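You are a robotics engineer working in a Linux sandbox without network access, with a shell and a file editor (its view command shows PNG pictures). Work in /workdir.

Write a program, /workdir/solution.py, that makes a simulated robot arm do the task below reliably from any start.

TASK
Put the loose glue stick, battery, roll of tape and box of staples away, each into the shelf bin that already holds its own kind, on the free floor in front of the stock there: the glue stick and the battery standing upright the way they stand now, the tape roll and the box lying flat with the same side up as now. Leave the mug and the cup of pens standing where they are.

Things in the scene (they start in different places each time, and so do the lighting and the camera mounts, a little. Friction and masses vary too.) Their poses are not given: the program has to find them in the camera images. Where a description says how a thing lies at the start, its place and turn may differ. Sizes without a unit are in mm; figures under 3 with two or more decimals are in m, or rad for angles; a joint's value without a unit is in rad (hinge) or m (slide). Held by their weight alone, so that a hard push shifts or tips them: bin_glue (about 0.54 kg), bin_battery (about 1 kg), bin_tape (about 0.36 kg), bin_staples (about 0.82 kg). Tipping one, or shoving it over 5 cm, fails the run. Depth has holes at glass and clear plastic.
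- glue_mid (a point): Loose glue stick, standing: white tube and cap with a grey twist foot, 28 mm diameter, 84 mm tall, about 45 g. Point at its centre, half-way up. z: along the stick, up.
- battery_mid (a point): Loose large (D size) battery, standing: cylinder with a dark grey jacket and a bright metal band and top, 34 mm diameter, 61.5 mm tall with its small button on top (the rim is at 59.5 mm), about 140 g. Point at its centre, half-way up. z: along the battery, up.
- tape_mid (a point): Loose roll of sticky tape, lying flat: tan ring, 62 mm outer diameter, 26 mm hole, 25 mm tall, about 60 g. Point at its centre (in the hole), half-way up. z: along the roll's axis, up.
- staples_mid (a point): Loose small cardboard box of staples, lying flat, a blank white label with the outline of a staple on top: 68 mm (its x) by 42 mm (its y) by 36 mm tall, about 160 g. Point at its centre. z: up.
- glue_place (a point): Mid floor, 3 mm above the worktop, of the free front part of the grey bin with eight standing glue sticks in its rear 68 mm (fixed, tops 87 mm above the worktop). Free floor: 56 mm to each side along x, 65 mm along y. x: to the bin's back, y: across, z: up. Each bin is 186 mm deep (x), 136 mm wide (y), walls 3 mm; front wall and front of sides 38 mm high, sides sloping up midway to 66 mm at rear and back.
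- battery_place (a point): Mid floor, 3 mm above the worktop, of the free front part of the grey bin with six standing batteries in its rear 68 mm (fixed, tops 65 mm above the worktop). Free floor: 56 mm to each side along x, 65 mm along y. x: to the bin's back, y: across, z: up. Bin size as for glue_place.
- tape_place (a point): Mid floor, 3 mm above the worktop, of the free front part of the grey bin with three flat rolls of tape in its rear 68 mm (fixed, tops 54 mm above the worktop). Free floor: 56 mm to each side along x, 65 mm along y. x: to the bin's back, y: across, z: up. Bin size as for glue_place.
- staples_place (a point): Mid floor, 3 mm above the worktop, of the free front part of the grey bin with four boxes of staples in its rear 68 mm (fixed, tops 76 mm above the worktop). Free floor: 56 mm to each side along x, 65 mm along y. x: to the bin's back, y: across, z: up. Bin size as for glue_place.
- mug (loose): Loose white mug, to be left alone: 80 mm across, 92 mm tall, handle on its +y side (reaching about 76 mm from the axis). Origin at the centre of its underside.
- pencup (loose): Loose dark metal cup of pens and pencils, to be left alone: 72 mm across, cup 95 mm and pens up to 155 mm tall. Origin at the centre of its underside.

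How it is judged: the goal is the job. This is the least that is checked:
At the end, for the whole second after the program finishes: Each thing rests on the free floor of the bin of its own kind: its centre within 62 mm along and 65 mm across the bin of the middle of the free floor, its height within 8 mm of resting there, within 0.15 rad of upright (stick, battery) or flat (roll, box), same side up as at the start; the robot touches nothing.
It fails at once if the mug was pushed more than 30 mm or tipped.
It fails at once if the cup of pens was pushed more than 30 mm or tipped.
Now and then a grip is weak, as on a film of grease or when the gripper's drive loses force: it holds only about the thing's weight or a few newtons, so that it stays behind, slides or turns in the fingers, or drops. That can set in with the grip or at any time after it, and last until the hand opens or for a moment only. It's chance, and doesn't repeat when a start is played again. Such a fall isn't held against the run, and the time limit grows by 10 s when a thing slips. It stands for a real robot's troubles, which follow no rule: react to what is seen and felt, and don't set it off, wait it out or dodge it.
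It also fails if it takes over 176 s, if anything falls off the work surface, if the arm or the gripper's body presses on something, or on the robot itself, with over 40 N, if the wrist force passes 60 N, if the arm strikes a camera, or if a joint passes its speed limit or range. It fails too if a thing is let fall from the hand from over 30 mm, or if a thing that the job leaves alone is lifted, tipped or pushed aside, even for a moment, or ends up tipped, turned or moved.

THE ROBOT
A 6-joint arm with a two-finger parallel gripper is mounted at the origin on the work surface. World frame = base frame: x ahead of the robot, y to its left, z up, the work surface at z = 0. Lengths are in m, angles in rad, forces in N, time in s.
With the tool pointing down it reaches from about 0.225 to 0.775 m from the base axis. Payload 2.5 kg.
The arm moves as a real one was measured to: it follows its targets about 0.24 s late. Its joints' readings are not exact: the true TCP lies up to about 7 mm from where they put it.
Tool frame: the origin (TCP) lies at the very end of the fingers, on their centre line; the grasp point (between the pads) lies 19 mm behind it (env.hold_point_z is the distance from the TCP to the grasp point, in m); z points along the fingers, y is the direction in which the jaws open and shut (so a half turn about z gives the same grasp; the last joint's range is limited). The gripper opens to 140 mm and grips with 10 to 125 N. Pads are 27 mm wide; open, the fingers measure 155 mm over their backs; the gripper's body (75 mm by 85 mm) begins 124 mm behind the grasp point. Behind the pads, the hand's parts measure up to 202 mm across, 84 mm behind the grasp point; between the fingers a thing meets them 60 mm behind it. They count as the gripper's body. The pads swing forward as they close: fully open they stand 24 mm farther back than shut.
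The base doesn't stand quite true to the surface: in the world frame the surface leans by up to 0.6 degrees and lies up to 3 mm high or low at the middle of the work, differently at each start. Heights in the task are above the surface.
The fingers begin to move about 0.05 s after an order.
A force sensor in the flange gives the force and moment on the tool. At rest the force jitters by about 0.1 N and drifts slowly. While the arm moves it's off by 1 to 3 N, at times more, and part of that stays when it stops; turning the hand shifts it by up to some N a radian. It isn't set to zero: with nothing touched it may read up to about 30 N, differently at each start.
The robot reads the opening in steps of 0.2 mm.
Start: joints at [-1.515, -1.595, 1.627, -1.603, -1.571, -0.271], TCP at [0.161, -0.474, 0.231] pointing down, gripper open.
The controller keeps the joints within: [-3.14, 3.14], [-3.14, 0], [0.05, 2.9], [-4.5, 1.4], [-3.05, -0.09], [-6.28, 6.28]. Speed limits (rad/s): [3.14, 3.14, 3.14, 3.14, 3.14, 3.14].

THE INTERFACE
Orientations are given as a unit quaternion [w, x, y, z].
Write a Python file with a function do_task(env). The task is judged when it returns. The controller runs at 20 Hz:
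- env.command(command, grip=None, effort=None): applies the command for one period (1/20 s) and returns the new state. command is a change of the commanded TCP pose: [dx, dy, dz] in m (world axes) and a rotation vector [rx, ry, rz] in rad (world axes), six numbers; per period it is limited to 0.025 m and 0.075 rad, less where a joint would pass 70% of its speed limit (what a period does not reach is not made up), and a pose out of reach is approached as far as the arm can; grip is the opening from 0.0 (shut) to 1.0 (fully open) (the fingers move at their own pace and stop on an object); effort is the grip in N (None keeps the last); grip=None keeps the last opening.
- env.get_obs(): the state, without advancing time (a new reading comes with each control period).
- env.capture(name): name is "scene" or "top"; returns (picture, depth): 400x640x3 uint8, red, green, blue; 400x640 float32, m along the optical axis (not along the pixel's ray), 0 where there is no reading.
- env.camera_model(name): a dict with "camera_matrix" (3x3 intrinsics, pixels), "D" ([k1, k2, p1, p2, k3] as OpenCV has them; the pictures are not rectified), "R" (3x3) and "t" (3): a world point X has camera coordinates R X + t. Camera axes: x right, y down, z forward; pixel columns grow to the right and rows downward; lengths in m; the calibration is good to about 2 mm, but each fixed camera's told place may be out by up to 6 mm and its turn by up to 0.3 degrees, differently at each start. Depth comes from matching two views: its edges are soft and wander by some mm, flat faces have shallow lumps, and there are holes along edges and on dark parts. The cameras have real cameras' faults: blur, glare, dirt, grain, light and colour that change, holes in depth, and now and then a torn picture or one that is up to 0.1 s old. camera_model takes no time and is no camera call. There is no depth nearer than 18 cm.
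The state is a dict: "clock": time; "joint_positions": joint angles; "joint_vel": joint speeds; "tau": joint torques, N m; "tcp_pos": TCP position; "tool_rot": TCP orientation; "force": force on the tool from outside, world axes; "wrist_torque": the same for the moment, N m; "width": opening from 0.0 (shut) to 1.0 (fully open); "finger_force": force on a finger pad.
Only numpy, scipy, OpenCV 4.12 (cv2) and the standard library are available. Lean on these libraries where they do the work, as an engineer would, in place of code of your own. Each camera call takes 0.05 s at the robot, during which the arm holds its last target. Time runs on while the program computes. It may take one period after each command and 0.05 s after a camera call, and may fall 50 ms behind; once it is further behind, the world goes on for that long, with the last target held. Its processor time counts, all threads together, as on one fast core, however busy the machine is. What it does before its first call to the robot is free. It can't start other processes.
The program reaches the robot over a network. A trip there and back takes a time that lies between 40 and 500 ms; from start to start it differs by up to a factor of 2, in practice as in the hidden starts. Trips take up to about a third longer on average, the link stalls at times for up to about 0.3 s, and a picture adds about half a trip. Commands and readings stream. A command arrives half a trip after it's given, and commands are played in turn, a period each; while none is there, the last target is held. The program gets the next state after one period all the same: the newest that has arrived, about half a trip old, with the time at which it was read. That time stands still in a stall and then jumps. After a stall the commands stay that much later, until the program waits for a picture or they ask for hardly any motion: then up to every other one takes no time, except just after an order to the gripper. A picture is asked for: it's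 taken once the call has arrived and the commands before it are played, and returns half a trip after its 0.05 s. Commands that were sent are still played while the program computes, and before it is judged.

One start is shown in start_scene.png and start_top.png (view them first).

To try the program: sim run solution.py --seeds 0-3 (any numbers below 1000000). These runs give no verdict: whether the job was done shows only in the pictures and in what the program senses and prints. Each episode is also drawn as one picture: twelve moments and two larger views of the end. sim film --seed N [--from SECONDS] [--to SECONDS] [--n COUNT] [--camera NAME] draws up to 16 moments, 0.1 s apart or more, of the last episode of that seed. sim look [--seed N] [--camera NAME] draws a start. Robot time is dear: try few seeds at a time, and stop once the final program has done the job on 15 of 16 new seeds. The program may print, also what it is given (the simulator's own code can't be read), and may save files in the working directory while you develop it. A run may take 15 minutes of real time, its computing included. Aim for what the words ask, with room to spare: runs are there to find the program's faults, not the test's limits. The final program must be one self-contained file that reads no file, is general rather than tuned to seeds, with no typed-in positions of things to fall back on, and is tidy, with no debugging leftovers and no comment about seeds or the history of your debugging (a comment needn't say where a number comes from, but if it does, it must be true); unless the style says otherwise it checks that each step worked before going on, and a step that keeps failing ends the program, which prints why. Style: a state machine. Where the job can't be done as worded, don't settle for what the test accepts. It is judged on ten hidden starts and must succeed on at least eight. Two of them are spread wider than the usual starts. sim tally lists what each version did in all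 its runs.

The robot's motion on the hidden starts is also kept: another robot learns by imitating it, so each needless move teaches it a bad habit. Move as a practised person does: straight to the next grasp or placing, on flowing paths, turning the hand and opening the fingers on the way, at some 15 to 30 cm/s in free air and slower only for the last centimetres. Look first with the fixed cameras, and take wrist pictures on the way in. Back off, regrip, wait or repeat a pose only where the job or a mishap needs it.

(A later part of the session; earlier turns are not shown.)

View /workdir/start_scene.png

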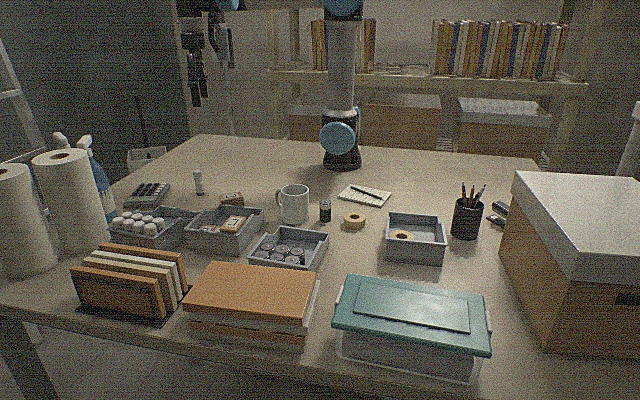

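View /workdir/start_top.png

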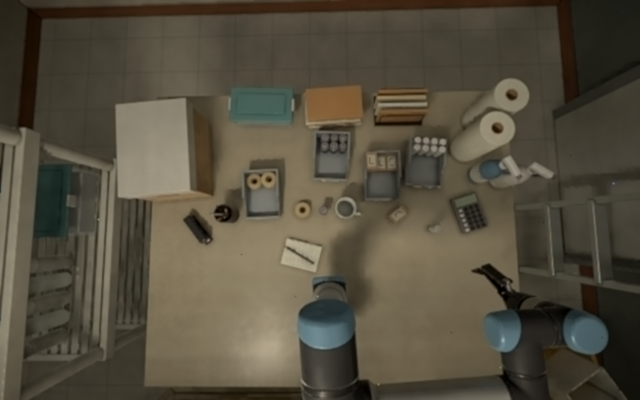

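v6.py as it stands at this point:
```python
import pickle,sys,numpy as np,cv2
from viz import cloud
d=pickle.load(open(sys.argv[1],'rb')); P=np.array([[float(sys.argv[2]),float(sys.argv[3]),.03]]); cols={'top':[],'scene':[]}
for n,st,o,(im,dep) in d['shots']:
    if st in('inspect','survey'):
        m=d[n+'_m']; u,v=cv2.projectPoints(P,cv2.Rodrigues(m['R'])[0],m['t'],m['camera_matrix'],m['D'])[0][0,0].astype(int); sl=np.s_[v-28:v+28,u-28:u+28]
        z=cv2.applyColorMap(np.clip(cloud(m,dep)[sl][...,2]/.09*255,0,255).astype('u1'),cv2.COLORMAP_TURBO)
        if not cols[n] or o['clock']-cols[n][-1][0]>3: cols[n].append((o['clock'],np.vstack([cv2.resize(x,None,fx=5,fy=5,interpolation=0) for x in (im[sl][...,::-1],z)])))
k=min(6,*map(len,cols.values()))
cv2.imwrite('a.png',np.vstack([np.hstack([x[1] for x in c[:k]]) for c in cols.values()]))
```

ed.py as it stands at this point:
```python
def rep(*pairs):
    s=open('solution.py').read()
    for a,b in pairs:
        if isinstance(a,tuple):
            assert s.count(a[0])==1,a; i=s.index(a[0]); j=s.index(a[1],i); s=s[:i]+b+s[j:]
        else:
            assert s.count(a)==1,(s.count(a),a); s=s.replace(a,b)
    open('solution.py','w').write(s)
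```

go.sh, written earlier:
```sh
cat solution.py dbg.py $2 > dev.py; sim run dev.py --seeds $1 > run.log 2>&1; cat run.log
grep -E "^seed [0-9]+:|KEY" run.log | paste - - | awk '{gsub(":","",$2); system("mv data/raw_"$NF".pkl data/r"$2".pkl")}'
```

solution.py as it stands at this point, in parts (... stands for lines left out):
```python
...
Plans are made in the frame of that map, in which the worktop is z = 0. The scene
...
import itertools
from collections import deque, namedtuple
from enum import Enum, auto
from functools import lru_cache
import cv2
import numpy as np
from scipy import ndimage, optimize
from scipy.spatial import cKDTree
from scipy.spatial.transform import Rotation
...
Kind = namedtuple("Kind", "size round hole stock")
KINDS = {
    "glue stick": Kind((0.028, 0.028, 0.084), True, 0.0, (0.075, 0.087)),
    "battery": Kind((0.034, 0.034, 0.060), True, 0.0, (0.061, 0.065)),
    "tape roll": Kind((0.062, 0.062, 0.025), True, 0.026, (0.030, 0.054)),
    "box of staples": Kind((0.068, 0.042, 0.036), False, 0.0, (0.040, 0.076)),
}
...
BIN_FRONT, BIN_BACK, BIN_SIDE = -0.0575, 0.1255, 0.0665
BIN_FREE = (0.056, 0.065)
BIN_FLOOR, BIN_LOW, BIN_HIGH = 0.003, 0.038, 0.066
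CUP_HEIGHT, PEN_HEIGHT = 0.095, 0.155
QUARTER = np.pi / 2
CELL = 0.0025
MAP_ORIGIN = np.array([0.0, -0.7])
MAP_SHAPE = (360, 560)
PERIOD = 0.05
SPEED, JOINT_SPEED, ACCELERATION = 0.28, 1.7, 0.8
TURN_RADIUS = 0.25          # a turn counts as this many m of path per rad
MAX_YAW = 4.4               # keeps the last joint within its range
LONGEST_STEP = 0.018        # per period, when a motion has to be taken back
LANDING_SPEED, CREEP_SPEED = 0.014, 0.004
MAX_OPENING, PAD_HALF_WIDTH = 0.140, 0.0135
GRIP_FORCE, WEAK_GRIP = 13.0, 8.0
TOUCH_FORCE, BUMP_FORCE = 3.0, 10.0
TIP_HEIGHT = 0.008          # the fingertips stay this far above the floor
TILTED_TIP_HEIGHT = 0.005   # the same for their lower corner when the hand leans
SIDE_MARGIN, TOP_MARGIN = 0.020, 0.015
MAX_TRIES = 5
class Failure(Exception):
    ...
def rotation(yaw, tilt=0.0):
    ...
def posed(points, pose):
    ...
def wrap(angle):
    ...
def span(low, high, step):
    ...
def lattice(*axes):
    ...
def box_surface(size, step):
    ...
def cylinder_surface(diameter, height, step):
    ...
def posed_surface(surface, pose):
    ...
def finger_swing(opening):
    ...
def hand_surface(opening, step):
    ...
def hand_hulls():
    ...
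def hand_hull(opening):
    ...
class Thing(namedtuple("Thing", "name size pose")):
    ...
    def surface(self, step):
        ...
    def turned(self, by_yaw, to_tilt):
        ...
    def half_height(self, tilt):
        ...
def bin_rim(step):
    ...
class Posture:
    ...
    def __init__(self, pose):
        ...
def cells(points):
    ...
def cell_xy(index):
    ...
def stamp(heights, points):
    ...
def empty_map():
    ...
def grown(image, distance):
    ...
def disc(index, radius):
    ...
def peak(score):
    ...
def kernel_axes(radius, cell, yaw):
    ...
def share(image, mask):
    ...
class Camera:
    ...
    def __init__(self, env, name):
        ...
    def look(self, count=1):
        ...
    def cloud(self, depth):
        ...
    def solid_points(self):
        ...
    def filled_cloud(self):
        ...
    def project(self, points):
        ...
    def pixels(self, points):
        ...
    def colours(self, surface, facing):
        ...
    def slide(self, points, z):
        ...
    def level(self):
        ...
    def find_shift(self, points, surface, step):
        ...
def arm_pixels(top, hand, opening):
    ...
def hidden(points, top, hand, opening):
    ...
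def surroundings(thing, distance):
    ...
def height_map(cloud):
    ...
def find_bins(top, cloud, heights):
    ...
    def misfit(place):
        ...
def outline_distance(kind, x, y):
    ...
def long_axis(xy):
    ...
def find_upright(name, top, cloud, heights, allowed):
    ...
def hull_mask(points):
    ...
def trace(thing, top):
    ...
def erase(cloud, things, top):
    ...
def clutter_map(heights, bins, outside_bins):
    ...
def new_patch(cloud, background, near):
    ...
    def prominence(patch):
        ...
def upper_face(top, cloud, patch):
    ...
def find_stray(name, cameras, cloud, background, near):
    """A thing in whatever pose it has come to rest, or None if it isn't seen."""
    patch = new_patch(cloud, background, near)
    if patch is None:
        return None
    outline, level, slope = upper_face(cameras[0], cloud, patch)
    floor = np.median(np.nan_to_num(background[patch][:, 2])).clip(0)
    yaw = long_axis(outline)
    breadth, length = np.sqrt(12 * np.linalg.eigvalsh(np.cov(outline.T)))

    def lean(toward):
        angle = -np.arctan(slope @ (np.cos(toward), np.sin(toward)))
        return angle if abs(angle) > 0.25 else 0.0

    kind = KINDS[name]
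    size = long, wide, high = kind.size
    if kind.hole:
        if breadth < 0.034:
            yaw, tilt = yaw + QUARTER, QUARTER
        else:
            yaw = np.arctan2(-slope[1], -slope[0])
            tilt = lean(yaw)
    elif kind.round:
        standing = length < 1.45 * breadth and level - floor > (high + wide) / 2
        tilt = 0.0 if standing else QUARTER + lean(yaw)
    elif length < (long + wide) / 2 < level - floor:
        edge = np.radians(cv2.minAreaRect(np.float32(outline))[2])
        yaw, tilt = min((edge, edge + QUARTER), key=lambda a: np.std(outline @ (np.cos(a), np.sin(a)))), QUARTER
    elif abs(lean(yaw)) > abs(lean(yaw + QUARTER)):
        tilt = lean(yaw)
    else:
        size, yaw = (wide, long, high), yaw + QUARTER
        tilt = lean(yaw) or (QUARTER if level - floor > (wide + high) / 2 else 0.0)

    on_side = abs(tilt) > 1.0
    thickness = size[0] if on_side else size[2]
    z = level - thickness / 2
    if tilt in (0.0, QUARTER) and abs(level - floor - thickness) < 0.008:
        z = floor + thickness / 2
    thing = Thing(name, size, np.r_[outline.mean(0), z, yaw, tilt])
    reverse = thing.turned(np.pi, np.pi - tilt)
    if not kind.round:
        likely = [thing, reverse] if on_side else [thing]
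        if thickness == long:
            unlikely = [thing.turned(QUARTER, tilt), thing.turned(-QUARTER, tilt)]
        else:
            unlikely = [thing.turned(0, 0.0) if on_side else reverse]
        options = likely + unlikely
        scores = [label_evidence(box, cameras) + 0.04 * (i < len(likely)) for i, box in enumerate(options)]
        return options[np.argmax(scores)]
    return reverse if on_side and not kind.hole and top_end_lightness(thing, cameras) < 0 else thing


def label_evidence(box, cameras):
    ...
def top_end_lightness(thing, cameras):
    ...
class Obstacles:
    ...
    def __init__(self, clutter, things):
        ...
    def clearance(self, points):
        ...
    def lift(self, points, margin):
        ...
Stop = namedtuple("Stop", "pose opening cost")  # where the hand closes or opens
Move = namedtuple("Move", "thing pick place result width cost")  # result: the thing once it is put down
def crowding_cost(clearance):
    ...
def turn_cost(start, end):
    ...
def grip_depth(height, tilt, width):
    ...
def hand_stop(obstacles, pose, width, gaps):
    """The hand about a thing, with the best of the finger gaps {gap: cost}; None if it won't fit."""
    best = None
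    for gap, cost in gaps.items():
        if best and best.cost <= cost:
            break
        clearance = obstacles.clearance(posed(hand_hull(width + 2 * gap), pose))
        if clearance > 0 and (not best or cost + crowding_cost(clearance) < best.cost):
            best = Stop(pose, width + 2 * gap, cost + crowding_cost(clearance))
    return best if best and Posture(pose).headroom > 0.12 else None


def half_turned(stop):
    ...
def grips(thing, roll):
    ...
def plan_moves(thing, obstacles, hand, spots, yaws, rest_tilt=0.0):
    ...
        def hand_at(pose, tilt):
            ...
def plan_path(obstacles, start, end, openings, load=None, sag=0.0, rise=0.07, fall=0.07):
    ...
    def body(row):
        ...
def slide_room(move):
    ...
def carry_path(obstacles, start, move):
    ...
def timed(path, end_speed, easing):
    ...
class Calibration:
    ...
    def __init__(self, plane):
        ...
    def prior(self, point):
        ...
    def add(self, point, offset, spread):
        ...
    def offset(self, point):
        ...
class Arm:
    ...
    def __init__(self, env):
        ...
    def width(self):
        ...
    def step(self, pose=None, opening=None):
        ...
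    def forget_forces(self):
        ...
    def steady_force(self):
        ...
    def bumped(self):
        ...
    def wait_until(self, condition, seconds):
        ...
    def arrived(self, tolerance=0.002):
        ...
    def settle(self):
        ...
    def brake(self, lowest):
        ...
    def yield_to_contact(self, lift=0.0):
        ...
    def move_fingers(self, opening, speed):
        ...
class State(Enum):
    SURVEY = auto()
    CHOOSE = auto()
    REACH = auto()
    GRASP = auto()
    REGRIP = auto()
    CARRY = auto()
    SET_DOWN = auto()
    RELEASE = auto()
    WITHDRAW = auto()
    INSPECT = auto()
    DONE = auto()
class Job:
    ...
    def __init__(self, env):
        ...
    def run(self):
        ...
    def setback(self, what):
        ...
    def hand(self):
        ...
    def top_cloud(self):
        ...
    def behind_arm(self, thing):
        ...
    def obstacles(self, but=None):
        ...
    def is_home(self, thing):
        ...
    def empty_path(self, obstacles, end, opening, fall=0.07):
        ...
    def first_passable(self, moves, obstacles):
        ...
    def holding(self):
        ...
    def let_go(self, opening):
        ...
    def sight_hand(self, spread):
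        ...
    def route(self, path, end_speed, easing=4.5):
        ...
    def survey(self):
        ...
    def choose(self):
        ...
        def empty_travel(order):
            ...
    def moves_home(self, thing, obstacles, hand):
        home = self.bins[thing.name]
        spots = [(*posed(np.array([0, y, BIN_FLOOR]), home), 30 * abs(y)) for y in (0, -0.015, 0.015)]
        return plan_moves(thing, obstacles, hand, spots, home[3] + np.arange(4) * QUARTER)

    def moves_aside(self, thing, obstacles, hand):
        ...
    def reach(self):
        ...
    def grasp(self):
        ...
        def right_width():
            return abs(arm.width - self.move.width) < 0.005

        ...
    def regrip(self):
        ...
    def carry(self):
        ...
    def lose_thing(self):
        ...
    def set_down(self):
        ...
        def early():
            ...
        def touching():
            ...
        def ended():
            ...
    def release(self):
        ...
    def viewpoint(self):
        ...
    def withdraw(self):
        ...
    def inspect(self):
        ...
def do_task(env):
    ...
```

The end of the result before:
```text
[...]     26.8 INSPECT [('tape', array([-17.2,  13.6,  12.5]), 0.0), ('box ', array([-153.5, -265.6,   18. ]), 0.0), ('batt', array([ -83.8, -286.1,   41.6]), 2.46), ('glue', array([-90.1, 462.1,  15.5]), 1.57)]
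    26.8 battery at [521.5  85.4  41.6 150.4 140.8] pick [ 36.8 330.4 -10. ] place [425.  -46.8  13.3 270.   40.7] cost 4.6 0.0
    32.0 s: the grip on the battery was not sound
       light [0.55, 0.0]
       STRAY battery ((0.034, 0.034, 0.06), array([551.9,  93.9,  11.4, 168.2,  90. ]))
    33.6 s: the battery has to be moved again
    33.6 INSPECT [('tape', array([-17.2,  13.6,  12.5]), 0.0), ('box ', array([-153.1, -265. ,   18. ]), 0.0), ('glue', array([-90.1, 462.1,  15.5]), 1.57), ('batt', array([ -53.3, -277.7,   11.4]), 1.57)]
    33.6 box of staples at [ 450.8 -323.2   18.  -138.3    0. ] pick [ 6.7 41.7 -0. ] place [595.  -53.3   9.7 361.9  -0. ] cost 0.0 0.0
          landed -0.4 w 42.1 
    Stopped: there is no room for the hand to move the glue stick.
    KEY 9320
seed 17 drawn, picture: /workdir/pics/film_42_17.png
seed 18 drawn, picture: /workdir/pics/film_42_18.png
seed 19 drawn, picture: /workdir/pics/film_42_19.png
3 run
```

```bash
cd /workdir; grep -B12 "^seed 19:" run.log | cut -c1-150; sim film --seed 16 --from 8.6 --to 16.6 --n 12 --camera scene; sim film --seed 18 --from 28 --to 28.8 --n 8; python3 v6.py data/r16.pkl .56 -.26; ls -t pics | head -2
```

View /workdir/a.png

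```text
       light [-0.49, 0.0]
       STRAY battery ((0.034, 0.034, 0.06), array([ 641.9, -282.5,   18.6,  350.9,   90. ]))
    15.2 s: the battery has to be moved again
    15.2 INSPECT [('glue', array([-211. ,   54.4,   42. ]), 0.0), ('tape', array([-60.4, 158.9,  12.5]), 0.0), ('box ', array([ -50.4, -583. ,   18. ]
    15.2 box of staples at [ 497.7 -193.8   18.   157.9    0. ] pick [  6.7 337.9  -0. ] place [580.6 385.5   9.7 356.8  -0. ] cost 0.0 0.0
          sight [-4.7 -5.4  1.5] innov [ 1.2 -2.2  2.1]
          landed -2.6 w 41.9 
    24.1 glue stick at [419.7 265.3  42.    0.    0. ] pick [25.  0.  0.] place [628.3 202.3  28.   -2.4   0. ] cost 0.0 0.0
          sight [-3.6 -7.2 -0.5] innov [ 0.5 -3.3 -2.2]
            28.52 carry z 122 w 27.5>31.4 F 0.0
            28.62 carry z 106 w 31.4>30.7 F 0.0
            28.68 carry z 96 w 30.7>17.4 F 0.0
seed 19: ran (43.98 s, 1.74 s of it while the program computed)
picture: /workdir/pics/part_2_16.png
picture: /workdir/pics/part_3_18.png
part_3_18.png
part_2_16.png
```

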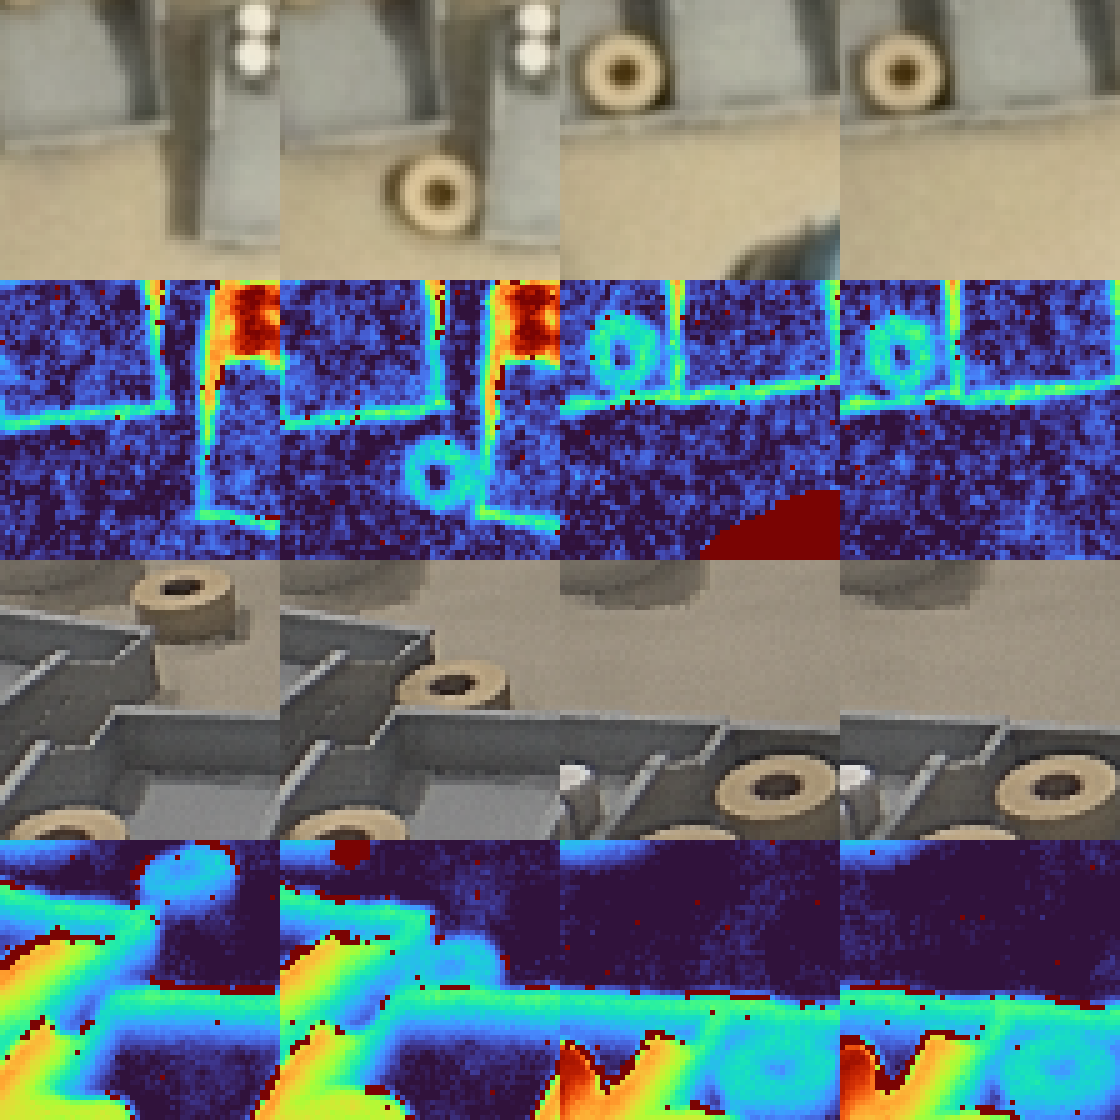

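```bash
cd /workdir; python3 - <<'E'
from ed import rep
rep(('''        clearance = obstacles.clearance(posed(hand_hull(width + 2 * gap), pose))
''','''        stroke = span(width / 2, width / 2 + gap, CELL)
        swept = lattice(span(-PAD_HALF_WIDTH, PAD_HALF_WIDTH, CELL), np.r_[-stroke, stroke], [finger_swing(width)[1]])
        clearance = obstacles.clearance(posed(np.vstack([hand_hull(width + 2 * gap), swept]), pose))
'''),
('return abs(arm.width - self.move.width) < 0.005','return -0.005 < arm.width - self.move.width < 0.003'),
('''        spots = [(*posed(np.array([0, y, BIN_FLOOR]), home), 30 * abs(y)) for y in (0, -0.015, 0.015)]
''','''        spots = [(*posed(np.array([x, y, BIN_FLOOR]), home), 30 * np.hypot(x, y))
                 for x, y in ((0, 0), (0, -0.015), (0, 0.015), (0.015, 0))]
'''),
('    z = level - thickness / 2\n','    z = max(level - thickness / 2, thickness / 2)\n'))
E
bash go.sh 100-107 | cut -c1-210
```

```text
seed 100: ran (34.67 s, 1.07 s of it while the program computed)
  peaks (forces smoothed over 0.04 s; joint_speed as a share of its limit): {'wrist_N': 19.85, 'joint_speed': 0.36}
  printed:
          sight [ 2.6  5.2 -1.2] innov [ 1.1  0.7 -4.6]
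    0.0 box of staples at [ 338.8 -275.    18.   117.9    0. ] pick [  6.7 297.9  -0. ] place [ 566.5 -361.3    9.7  275.2   -0. ] cost 0.0 0.1
          sight [ 1.6  3.3 -2.4] innov [-0.5 -1.5 -1.7]
          landed 1.4 w 41.9 
    8.3 battery at [ 454.  -327.3   30.     0.     0. ] pick [13.  0.  0.] place [567.2  40.5  16.    4.6   0. ] cost 0.0 0.0
          sight [ 2.3  3.6 -3.6] innov [ 0.6  0.1 -1. ]
          landed 0.7 w 33.4 
    15.4 glue stick at [513.8 263.3  42.    0.    0. ] pick [25.  0.  0.] place [ 532.5 -143.5   28.    -6.4    0. ] cost 0.0 0.0
          sight [ 2.8  0.8 -2. ] innov [ 1.1 -2.7  1.8]
            22.25 set_down z 24 w 27.5>27.7 F 13.6
          landed -0.3 w 27.5 
    22.6 tape roll at [ 404.8 -164.    12.5    0.     0. ] pick [4.6 0.  0. ] place [636.8 251.    7.6  -1.6   0. ] cost 0.0 0.8
          sight [ 1.1  4.6 -6.3] innov [-1.1  1.8 -3.6]
            25.23 carry z 2 w 59.8>60.0 F 6.3
    25.5 s: the grip on the tape roll was weak
          sight [ 1.5  4.7 -4.4] innov [-0.4  1.4 -0.7]
          landed -1.7 w 59.8 
    32.5 INSPECT [('glue', array([ 5.6, -3.9, 42. ]), 0.0), ('batt', array([-0.2, -1.7, 30. ]), 0.0), ('tape', array([-2.7, -0.3, 12.5]), 0.0), ('box ', array([ 5.7,  2.4, 18. ]), 0.0)]
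    All four things are in their bins.
    KEY 30526
seed 101: ran (33.71 s, 1.05 s of it while the program computed)
  peaks (forces smoothed over 0.04 s; joint_speed as a share of its limit): {'wrist_N': 35.23, 'joint_speed': 0.34}
  printed:
          sight [-11.2   6.6  -5.1] innov [-11.7   5.6  -3.4]
    0.0 glue stick at [ 354.5 -290.1   42.    90.     0. ] pick [ 25. 270.  -0.] place [584.  295.1  28.  266.8  -0. ] cost 0.0 0.0
          sight [-8.8  3.6 -7.4] innov [-2.4 -0.7 -4.8]
          landed 3.9 w 27.5 
    10.1 battery at [416.1 281.4  30.   90.    0. ] pick [ 13. 270.  -0.] place [ 582.8 -272.9   16.   267.6   -0. ] cost 0.0 0.0
          sight [-3.  -1.8 -7.3] innov [ 3.4 -4.6  1.1]
          landed 0.2 w 33.4 
    17.6 box of staples at [ 443.9 -239.6   18.   150.3    0. ] pick [  6.7 330.3  -0. ] place [628.7 -78.7   9.7 360.6  -0. ] cost 0.0 0.0
          sight [-6.9 -0.4 -4.4] innov [ 0.7 -3.1  1.7]
          landed -0.8 w 41.4 
    24.2 tape roll at [452.3 -57.8  12.5   0.    0. ] pick [4.6 0.  0. ] place [547.   91.8   7.6   3.4   0. ] cost 0.0 0.8
          sight [-6.7  0.5 -7.1] innov [-0.7  0.4 -1.2]
            27.07 carry z -1 w 61.6>61.4 F 13.2
          landed 0.4 w 61.6 
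    31.6 INSPECT [('glue', array([-2.3,  5.3, 42. ]), 0.0), ('batt', array([-1.5, -3. , 30. ]), 0.0), ('tape', array([ 2.1,  3.8, 12.5]), 0.0), ('box ', array([ 4.1,  2.2, 18. ]), 0.0)]
    All four things are in their bins.
    KEY 93702
seed 102: ran (41.28 s, 1.21 s of it while the program computed)
  peaks (forces smoothed over 0.04 s; joint_speed as a share of its limit): {'wrist_N': 27.0, 'joint_speed': 0.28}
  printed:
          sight [-10.5  -3.7  -8.4] innov [-6.3 -0.6 -3.7]
    0.0 battery at [ 445.9 -269.6   30.   100.     0. ] pick [ 13. 280.  -0.] place [ 585.4 -176.3   16.   263.7   -0. ] cost 0.0 0.1
          sight [-9.7 -5.4 -4.2] innov [-1.8 -1.9  0.4]
          landed -0.7 w 33.4 
    8.1 box of staples at [496.4 -36.3  18.  109.7   0. ] pick [  6.7 289.7  -0. ] place [593.  243.1   9.7 265.9  -0. ] cost 0.0 0.1
          sight [-8.3 -7.6 -5.8] innov [ 0.8 -2.4 -3.8]
          landed 2.9 w 41.7 
    14.1 glue stick at [479.4 349.2  42.   90.    0. ] pick [ 25. 270.  -0.] place [622.9  15.2  28.  268.9  -0. ] cost 0.0 0.0
          sight [ -4.4 -11.   -2.4] innov [ 2.8 -3.6  0.1]
            17.33 carry z 45 w 27.5>27.7 F 9.8
    27.2 s: the glue stick was not felt to land
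          landed -5.1 w 27.5 DOUBT
    29.2 INSPECT [('glue', array([ 3.1, -8.2, 42. ]), 0.0), ('batt', array([ 3.5, -1.1, 30. ]), 0.0), ('tape', array([-220.2,  576.9,   12.5]), 0.0), ('box ', array([-0.1,  0.7, 18. ]), 0.0)]
    29.2 tape roll at [428.5 235.   12.5 130.    0. ] pick [  4.6 310.   -0. ] place [ 590.6 -360.8    7.6  354.4   -0. ] cost 0.0 0.8
          sight [ -5.8 -10.8  -4.9] innov [ 0.2 -1.3 -1.6]
          landed -0.8 w 60.5 
    39.3 INSPECT [('glue', array([ 3.4, -8.5, 42. ]), 0.0), ('batt', array([ 2.7, -0.3, 30. ]), 0.0), ('tape', array([ 0.7,  1. , 12.5]), 0.0), ('box ', array([-0.7, -1.1, 18. ]), 0.0)]
    All four things are in their bins.
    KEY 85703
seed 103: ran (32.89 s, 1.07 s of it while the program computed)
  peaks (forces smoothed over 0.04 s; joint_speed as a share of its limit): {'wrist_N': 20.19, 'joint_speed': 0.33}
  printed:
          sight [ -6.6 -10.6  -9.1] innov [-4.9 -2.2 -4.1]
    0.0 box of staples at [ 367.9 -215.9   18.    78.5    0. ] pick [  6.7 258.6  -0. ] place [570.9   0.6   9.7 266.7  -0. ] cost 0.0 0.1
          sight [ -5.8 -10.8  -4.9] innov [-1.2 -1.1  0.7]
          landed -1.3 w 41.4 
    9.2 glue stick at [515.6 282.3  42.   70.    0. ] pick [ 25. 250.  -0.] place [629.4 278.4  28.  272.6  -0. ] cost 0.1 0.0
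          sight [ -3.  -13.9  -4.1] innov [ 1.8 -3.6 -1.6]
            12.78 carry z 23 w 27.5>27.7 F 7.1
    13.0 s: the grip on the glue stick was weak
          sight [ -3.3 -14.3  -4.2] innov [-0.1 -1.  -0.3]
          landed 1.2 w 27.5 
    16.5 tape roll at [499.  137.8  12.5 110.    0. ] pick [  4.6 290.   -0. ] place [ 615.2 -198.4    7.6  357.4   -0. ] cost 0.0 0.4
          sight [ -4.2 -16.5  -5.5] innov [-0.3 -3.4 -1.4]
            19.69 carry z 1 w 61.4>61.1 F 13.2
          landed 0.2 w 61.4 
    23.3 battery at [ 458.3 -144.3   30.     0.     0. ] pick [13.  0.  0.] place [ 597.5 -383.4   16.     1.5    0. ] cost 0.0 0.0
          sight [ -5.  -13.1  -8.3] innov [ 0.1 -0.5 -3.4]
          landed 1.6 w 33.4 
    30.9 INSPECT [('glue', array([ 0.9, -1.5, 42. ]), 0.0), ('batt', array([ 0.8, -1.2, 30. ]), 0.0), ('tape', array([ 3.3,  1.5, 12.5]), 0.0), ('box ', array([-0.8,  2.1, 18. ]), 0.0)]
    All four things are in their bins.
    KEY 20758
seed 104: ran (34.78 s, 1.02 s of it while the program computed)
  peaks (forces smoothed over 0.04 s; joint_speed as a share of its limit): {'wrist_N': 25.92, 'joint_speed': 0.28}
  printed:
          sight [ 1.6 -4.9 -2.9] innov [-1.3 -5.  -1.2]
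    0.0 battery at [ 360.  -389.2   30.   100.     0. ] pick [ 13. 280.  -0.] place [600.  126.8  16.  271.7  -0. ] cost 0.0 0.0
          sight [ 1.2 -2.8 -4.9] innov [-1.   0.1 -1.8]
          landed 2.7 w 33.4 
    9.6 glue stick at [470.4 172.2  42.   80.    0. ] pick [ 25. 260.  -0.] place [ 576.2 -133.3   28.   275.3   -0. ] cost 0.0 0.0
          sight [ 3.1 -5.  -2.4] innov [ 1.5 -2.9  1. ]
          landed -0.8 w 27.5 
    16.2 tape roll at [452.5 -11.2  12.5 100.    0. ] pick [  4.6 280.   -0. ] place [595.4 317.6   7.6 356.4  -0. ] cost 0.0 0.8
          sight [ 2.  -6.1 -3. ] innov [-0.4 -1.9  0.3]
          landed 0.5 w 60.2 
    23.2 box of staples at [ 403.   112.8   18.  -150.1    0. ] pick [ 6.7 29.9 -0. ] place [ 632.2 -330.4    9.7  357.3   -0. ] cost 0.0 0.0
          sight [ 3.8 -5.9 -3.1] innov [ 1.2 -0.7 -0.7]
          landed 0.1 w 41.4 
    32.5 INSPECT [('glue', array([ 5.1, -3.9, 42. ]), 0.0), ('batt', array([ 1.9, 10.5, 30. ]), 0.0), ('tape', array([-1.7,  6. , 12.5]), 0.0), ('box ', array([ 3.8,  0.3, 18. ]), 0.0)]
    All four things are in their bins.
    KEY 31077
seed 105: ran (34.74 s, 1.02 s of it while the program computed)
  peaks (forces smoothed over 0.04 s; joint_speed as a share of its limit): {'wrist_N': 17.69, 'joint_speed': 0.34}
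  printed:
          sight [-14.8  -7.1   1.9] innov [-10.8  -0.7  -1.7]
    0.0 glue stick at [ 422.2 -391.8   42.   100.     0. ] pick [ 25. 280.  -0.] place [601.6 162.7  28.  270.3  -0. ] cost 0.0 0.0
          sight [-11.5 -10.1   1. ] innov [-1.  -3.2 -1.1]
          landed -0.8 w 27.5 
    9.8 box of staples at [439.5 170.8  18.  -79.1   0. ] pick [  3.8 -79.1   0. ] place [ 563.3 -301.9    6.8   -2.6    0. ] cost 0.0 1.5
          sight [ -8.3 -15.    1.3] innov [ 1.5 -5.8 -0.9]
          landed 2.0 w 68.5 
    17.1 tape roll at [ 430.2 -178.    12.5    0.     0. ] pick [4.6 0.  0. ] place [537.7 382.7   7.6  -3.9   0. ] cost 0.0 0.8
          sight [-10.1 -12.   -1.6] innov [ 0.3  0.  -2.6]
          landed -0.6 w 61.6 
    24.5 battery at [389.5 368.6  30.    0.    0. ] pick [13.  0.  0.] place [630.5 -21.3  16.    2.1   0. ] cost 0.0 0.0
          sight [ -5.4 -12.4   3.1] innov [1.9 2.3 1.5]
          landed 1.1 w 33.4 
    32.6 INSPECT [('glue', array([ 1.9,  3.4, 42. ]), 0.0), ('batt', array([-0. , -3.5, 30. ]), 0.0), ('tape', array([ 0.1, -1.9, 12.5]), 0.0), ('box ', array([ 4.1,  0.3, 18. ]), 0.0)]
    All four things are in their bins.
    KEY 47779
seed 106: ran (34.86 s, 1.04 s of it while the program computed)
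  peaks (forces smoothed over 0.04 s; joint_speed as a share of its limit): {'wrist_N': 21.22, 'joint_speed': 0.33}
  printed:
          sight [-9.   3.1 -8.8] innov [-7.5  3.8 -4. ]
    0.0 box of staples at [ 350.2 -385.    18.   178.7    0. ] pick [  6.7 358.7  -0. ] place [623.9 347.1   9.7 364.3  -0. ] cost 0.0 0.0
          sight [-5.4  1.  -6.5] innov [ 0.7 -0.6 -1.2]
          landed 0.3 w 41.4 
    10.7 tape roll at [379.6 292.1  12.5   0.    0. ] pick [4.6 0.  0. ] place [ 609.4 -354.3    7.6    4.1    0. ] cost 0.0 0.4
          sight [-0.3 -4.  -2. ] innov [ 3.9 -4.5 -0.5]
          landed 0.8 w 61.8 
    18.6 battery at [ 492.5 -307.3   30.     0.     0. ] pick [13.  0.  0.] place [625.    5.   16.    5.1   0. ] cost 0.0 0.0
          sight [-5.9 -1.3 -5.7] innov [-1.4 -1.4 -0.8]
          landed 0.4 w 33.4 
    24.6 glue stick at [545.5 108.3  42.  150.    0. ] pick [ 25. 330.  -0.] place [ 556.3 -176.6   28.   358.2   -0. ] cost 0.0 0.0
          sight [-2.8 -5.1 -2.8] innov [-0.5 -2.  -0.5]
          landed 0.6 w 27.5 
    32.8 INSPECT [('glue', array([-1. , -7.4, 42. ]), 0.0), ('batt', array([ 3.9, -2.5, 30. ]), 0.0), ('tape', array([ 2.2, -1. , 12.5]), 0.0), ('box ', array([-0.2,  4. , 18. ]), 0.0)]
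    All four things are in their bins.
    KEY 76289
seed 107: ran (35.48 s, 1.05 s of it while the program computed)
  peaks (forces smoothed over 0.04 s; joint_speed as a share of its limit): {'wrist_N': 30.26, 'joint_speed': 0.36}
  printed:
          sight [-10.1   7.1  -2.9] innov [-11.7   5.5  -4.2]
    0.0 box of staples at [ 435.4 -340.9   18.  -150.7    0. ] pick [   6.7 -150.7    0. ] place [ 647.9 -252.6    9.7  176.5    0. ] cost 0.0 0.0
          sight [-8.2  4.4 -0.7] innov [-3.  -0.4  1.2]
          landed -1.4 w 41.9 
    9.9 battery at [ 523.2 -329.1   30.     0.     0. ] pick [ 13. 180.  -0.] place [522.1  96.3  16.  175.9  -0. ] cost 0.0 0.0
          sight [-7.   1.2 -3.6] innov [ 0.7 -3.1 -2.8]
          landed 2.3 w 33.4 
    16.4 glue stick at [507.8 -26.3  42.    0.    0. ] pick [ 25. 180.  -0.] place [612.8 292.9  28.  177.4  -0. ] cost 0.0 0.0
          sight [-4.6  1.5 -4. ] innov [ 2.1 -0.8 -0.2]
            19.17 carry z 21 w 27.7>27.9 F 2.7
    19.5 s: the grip on the glue stick was weak
          sight [-4.7  2.6 -4.1] innov [ 0.5  0.8 -0.1]
          landed 0.6 w 27.5 
    23.9 tape roll at [456.5 334.6  12.5  20.    0. ] pick [  4.6 200.   -0. ] place [625.1 -83.1   7.6 175.1  -0. ] cost 0.1 0.4
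          sight [-2.5  1.4 -4.8] innov [-0.3 -0.2  0.9]
          landed -1.1 w 60.2 
    33.2 INSPECT [('glue', array([ 2. ,  0.8, 42. ]), 0.0), ('batt', array([ 0.1, -3.3, 30. ]), 0.0), ('tape', array([-1.1, -2.5, 12.5]), 0.0), ('box ', array([-2.8, -0.1, 18. ]), 0.0)]
    All four things are in their bins.
    KEY 96608
seed 100 drawn, picture: /workdir/pics/film_50_100.png
seed 101 drawn, picture: /workdir/pics/film_50_101.png
seed 102 drawn, picture: /workdir/pics/film_50_102.png
seed 103 drawn, picture: /workdir/pics/film_50_103.png
seed 104 drawn, picture: /workdir/pics/film_50_104.png
seed 105 drawn, picture: /workdir/pics/film_50_105.png
seed 106 drawn, picture: /workdir/pics/film_50_106.png
seed 107 drawn, picture: /workdir/pics/film_50_107.png
8 run
```

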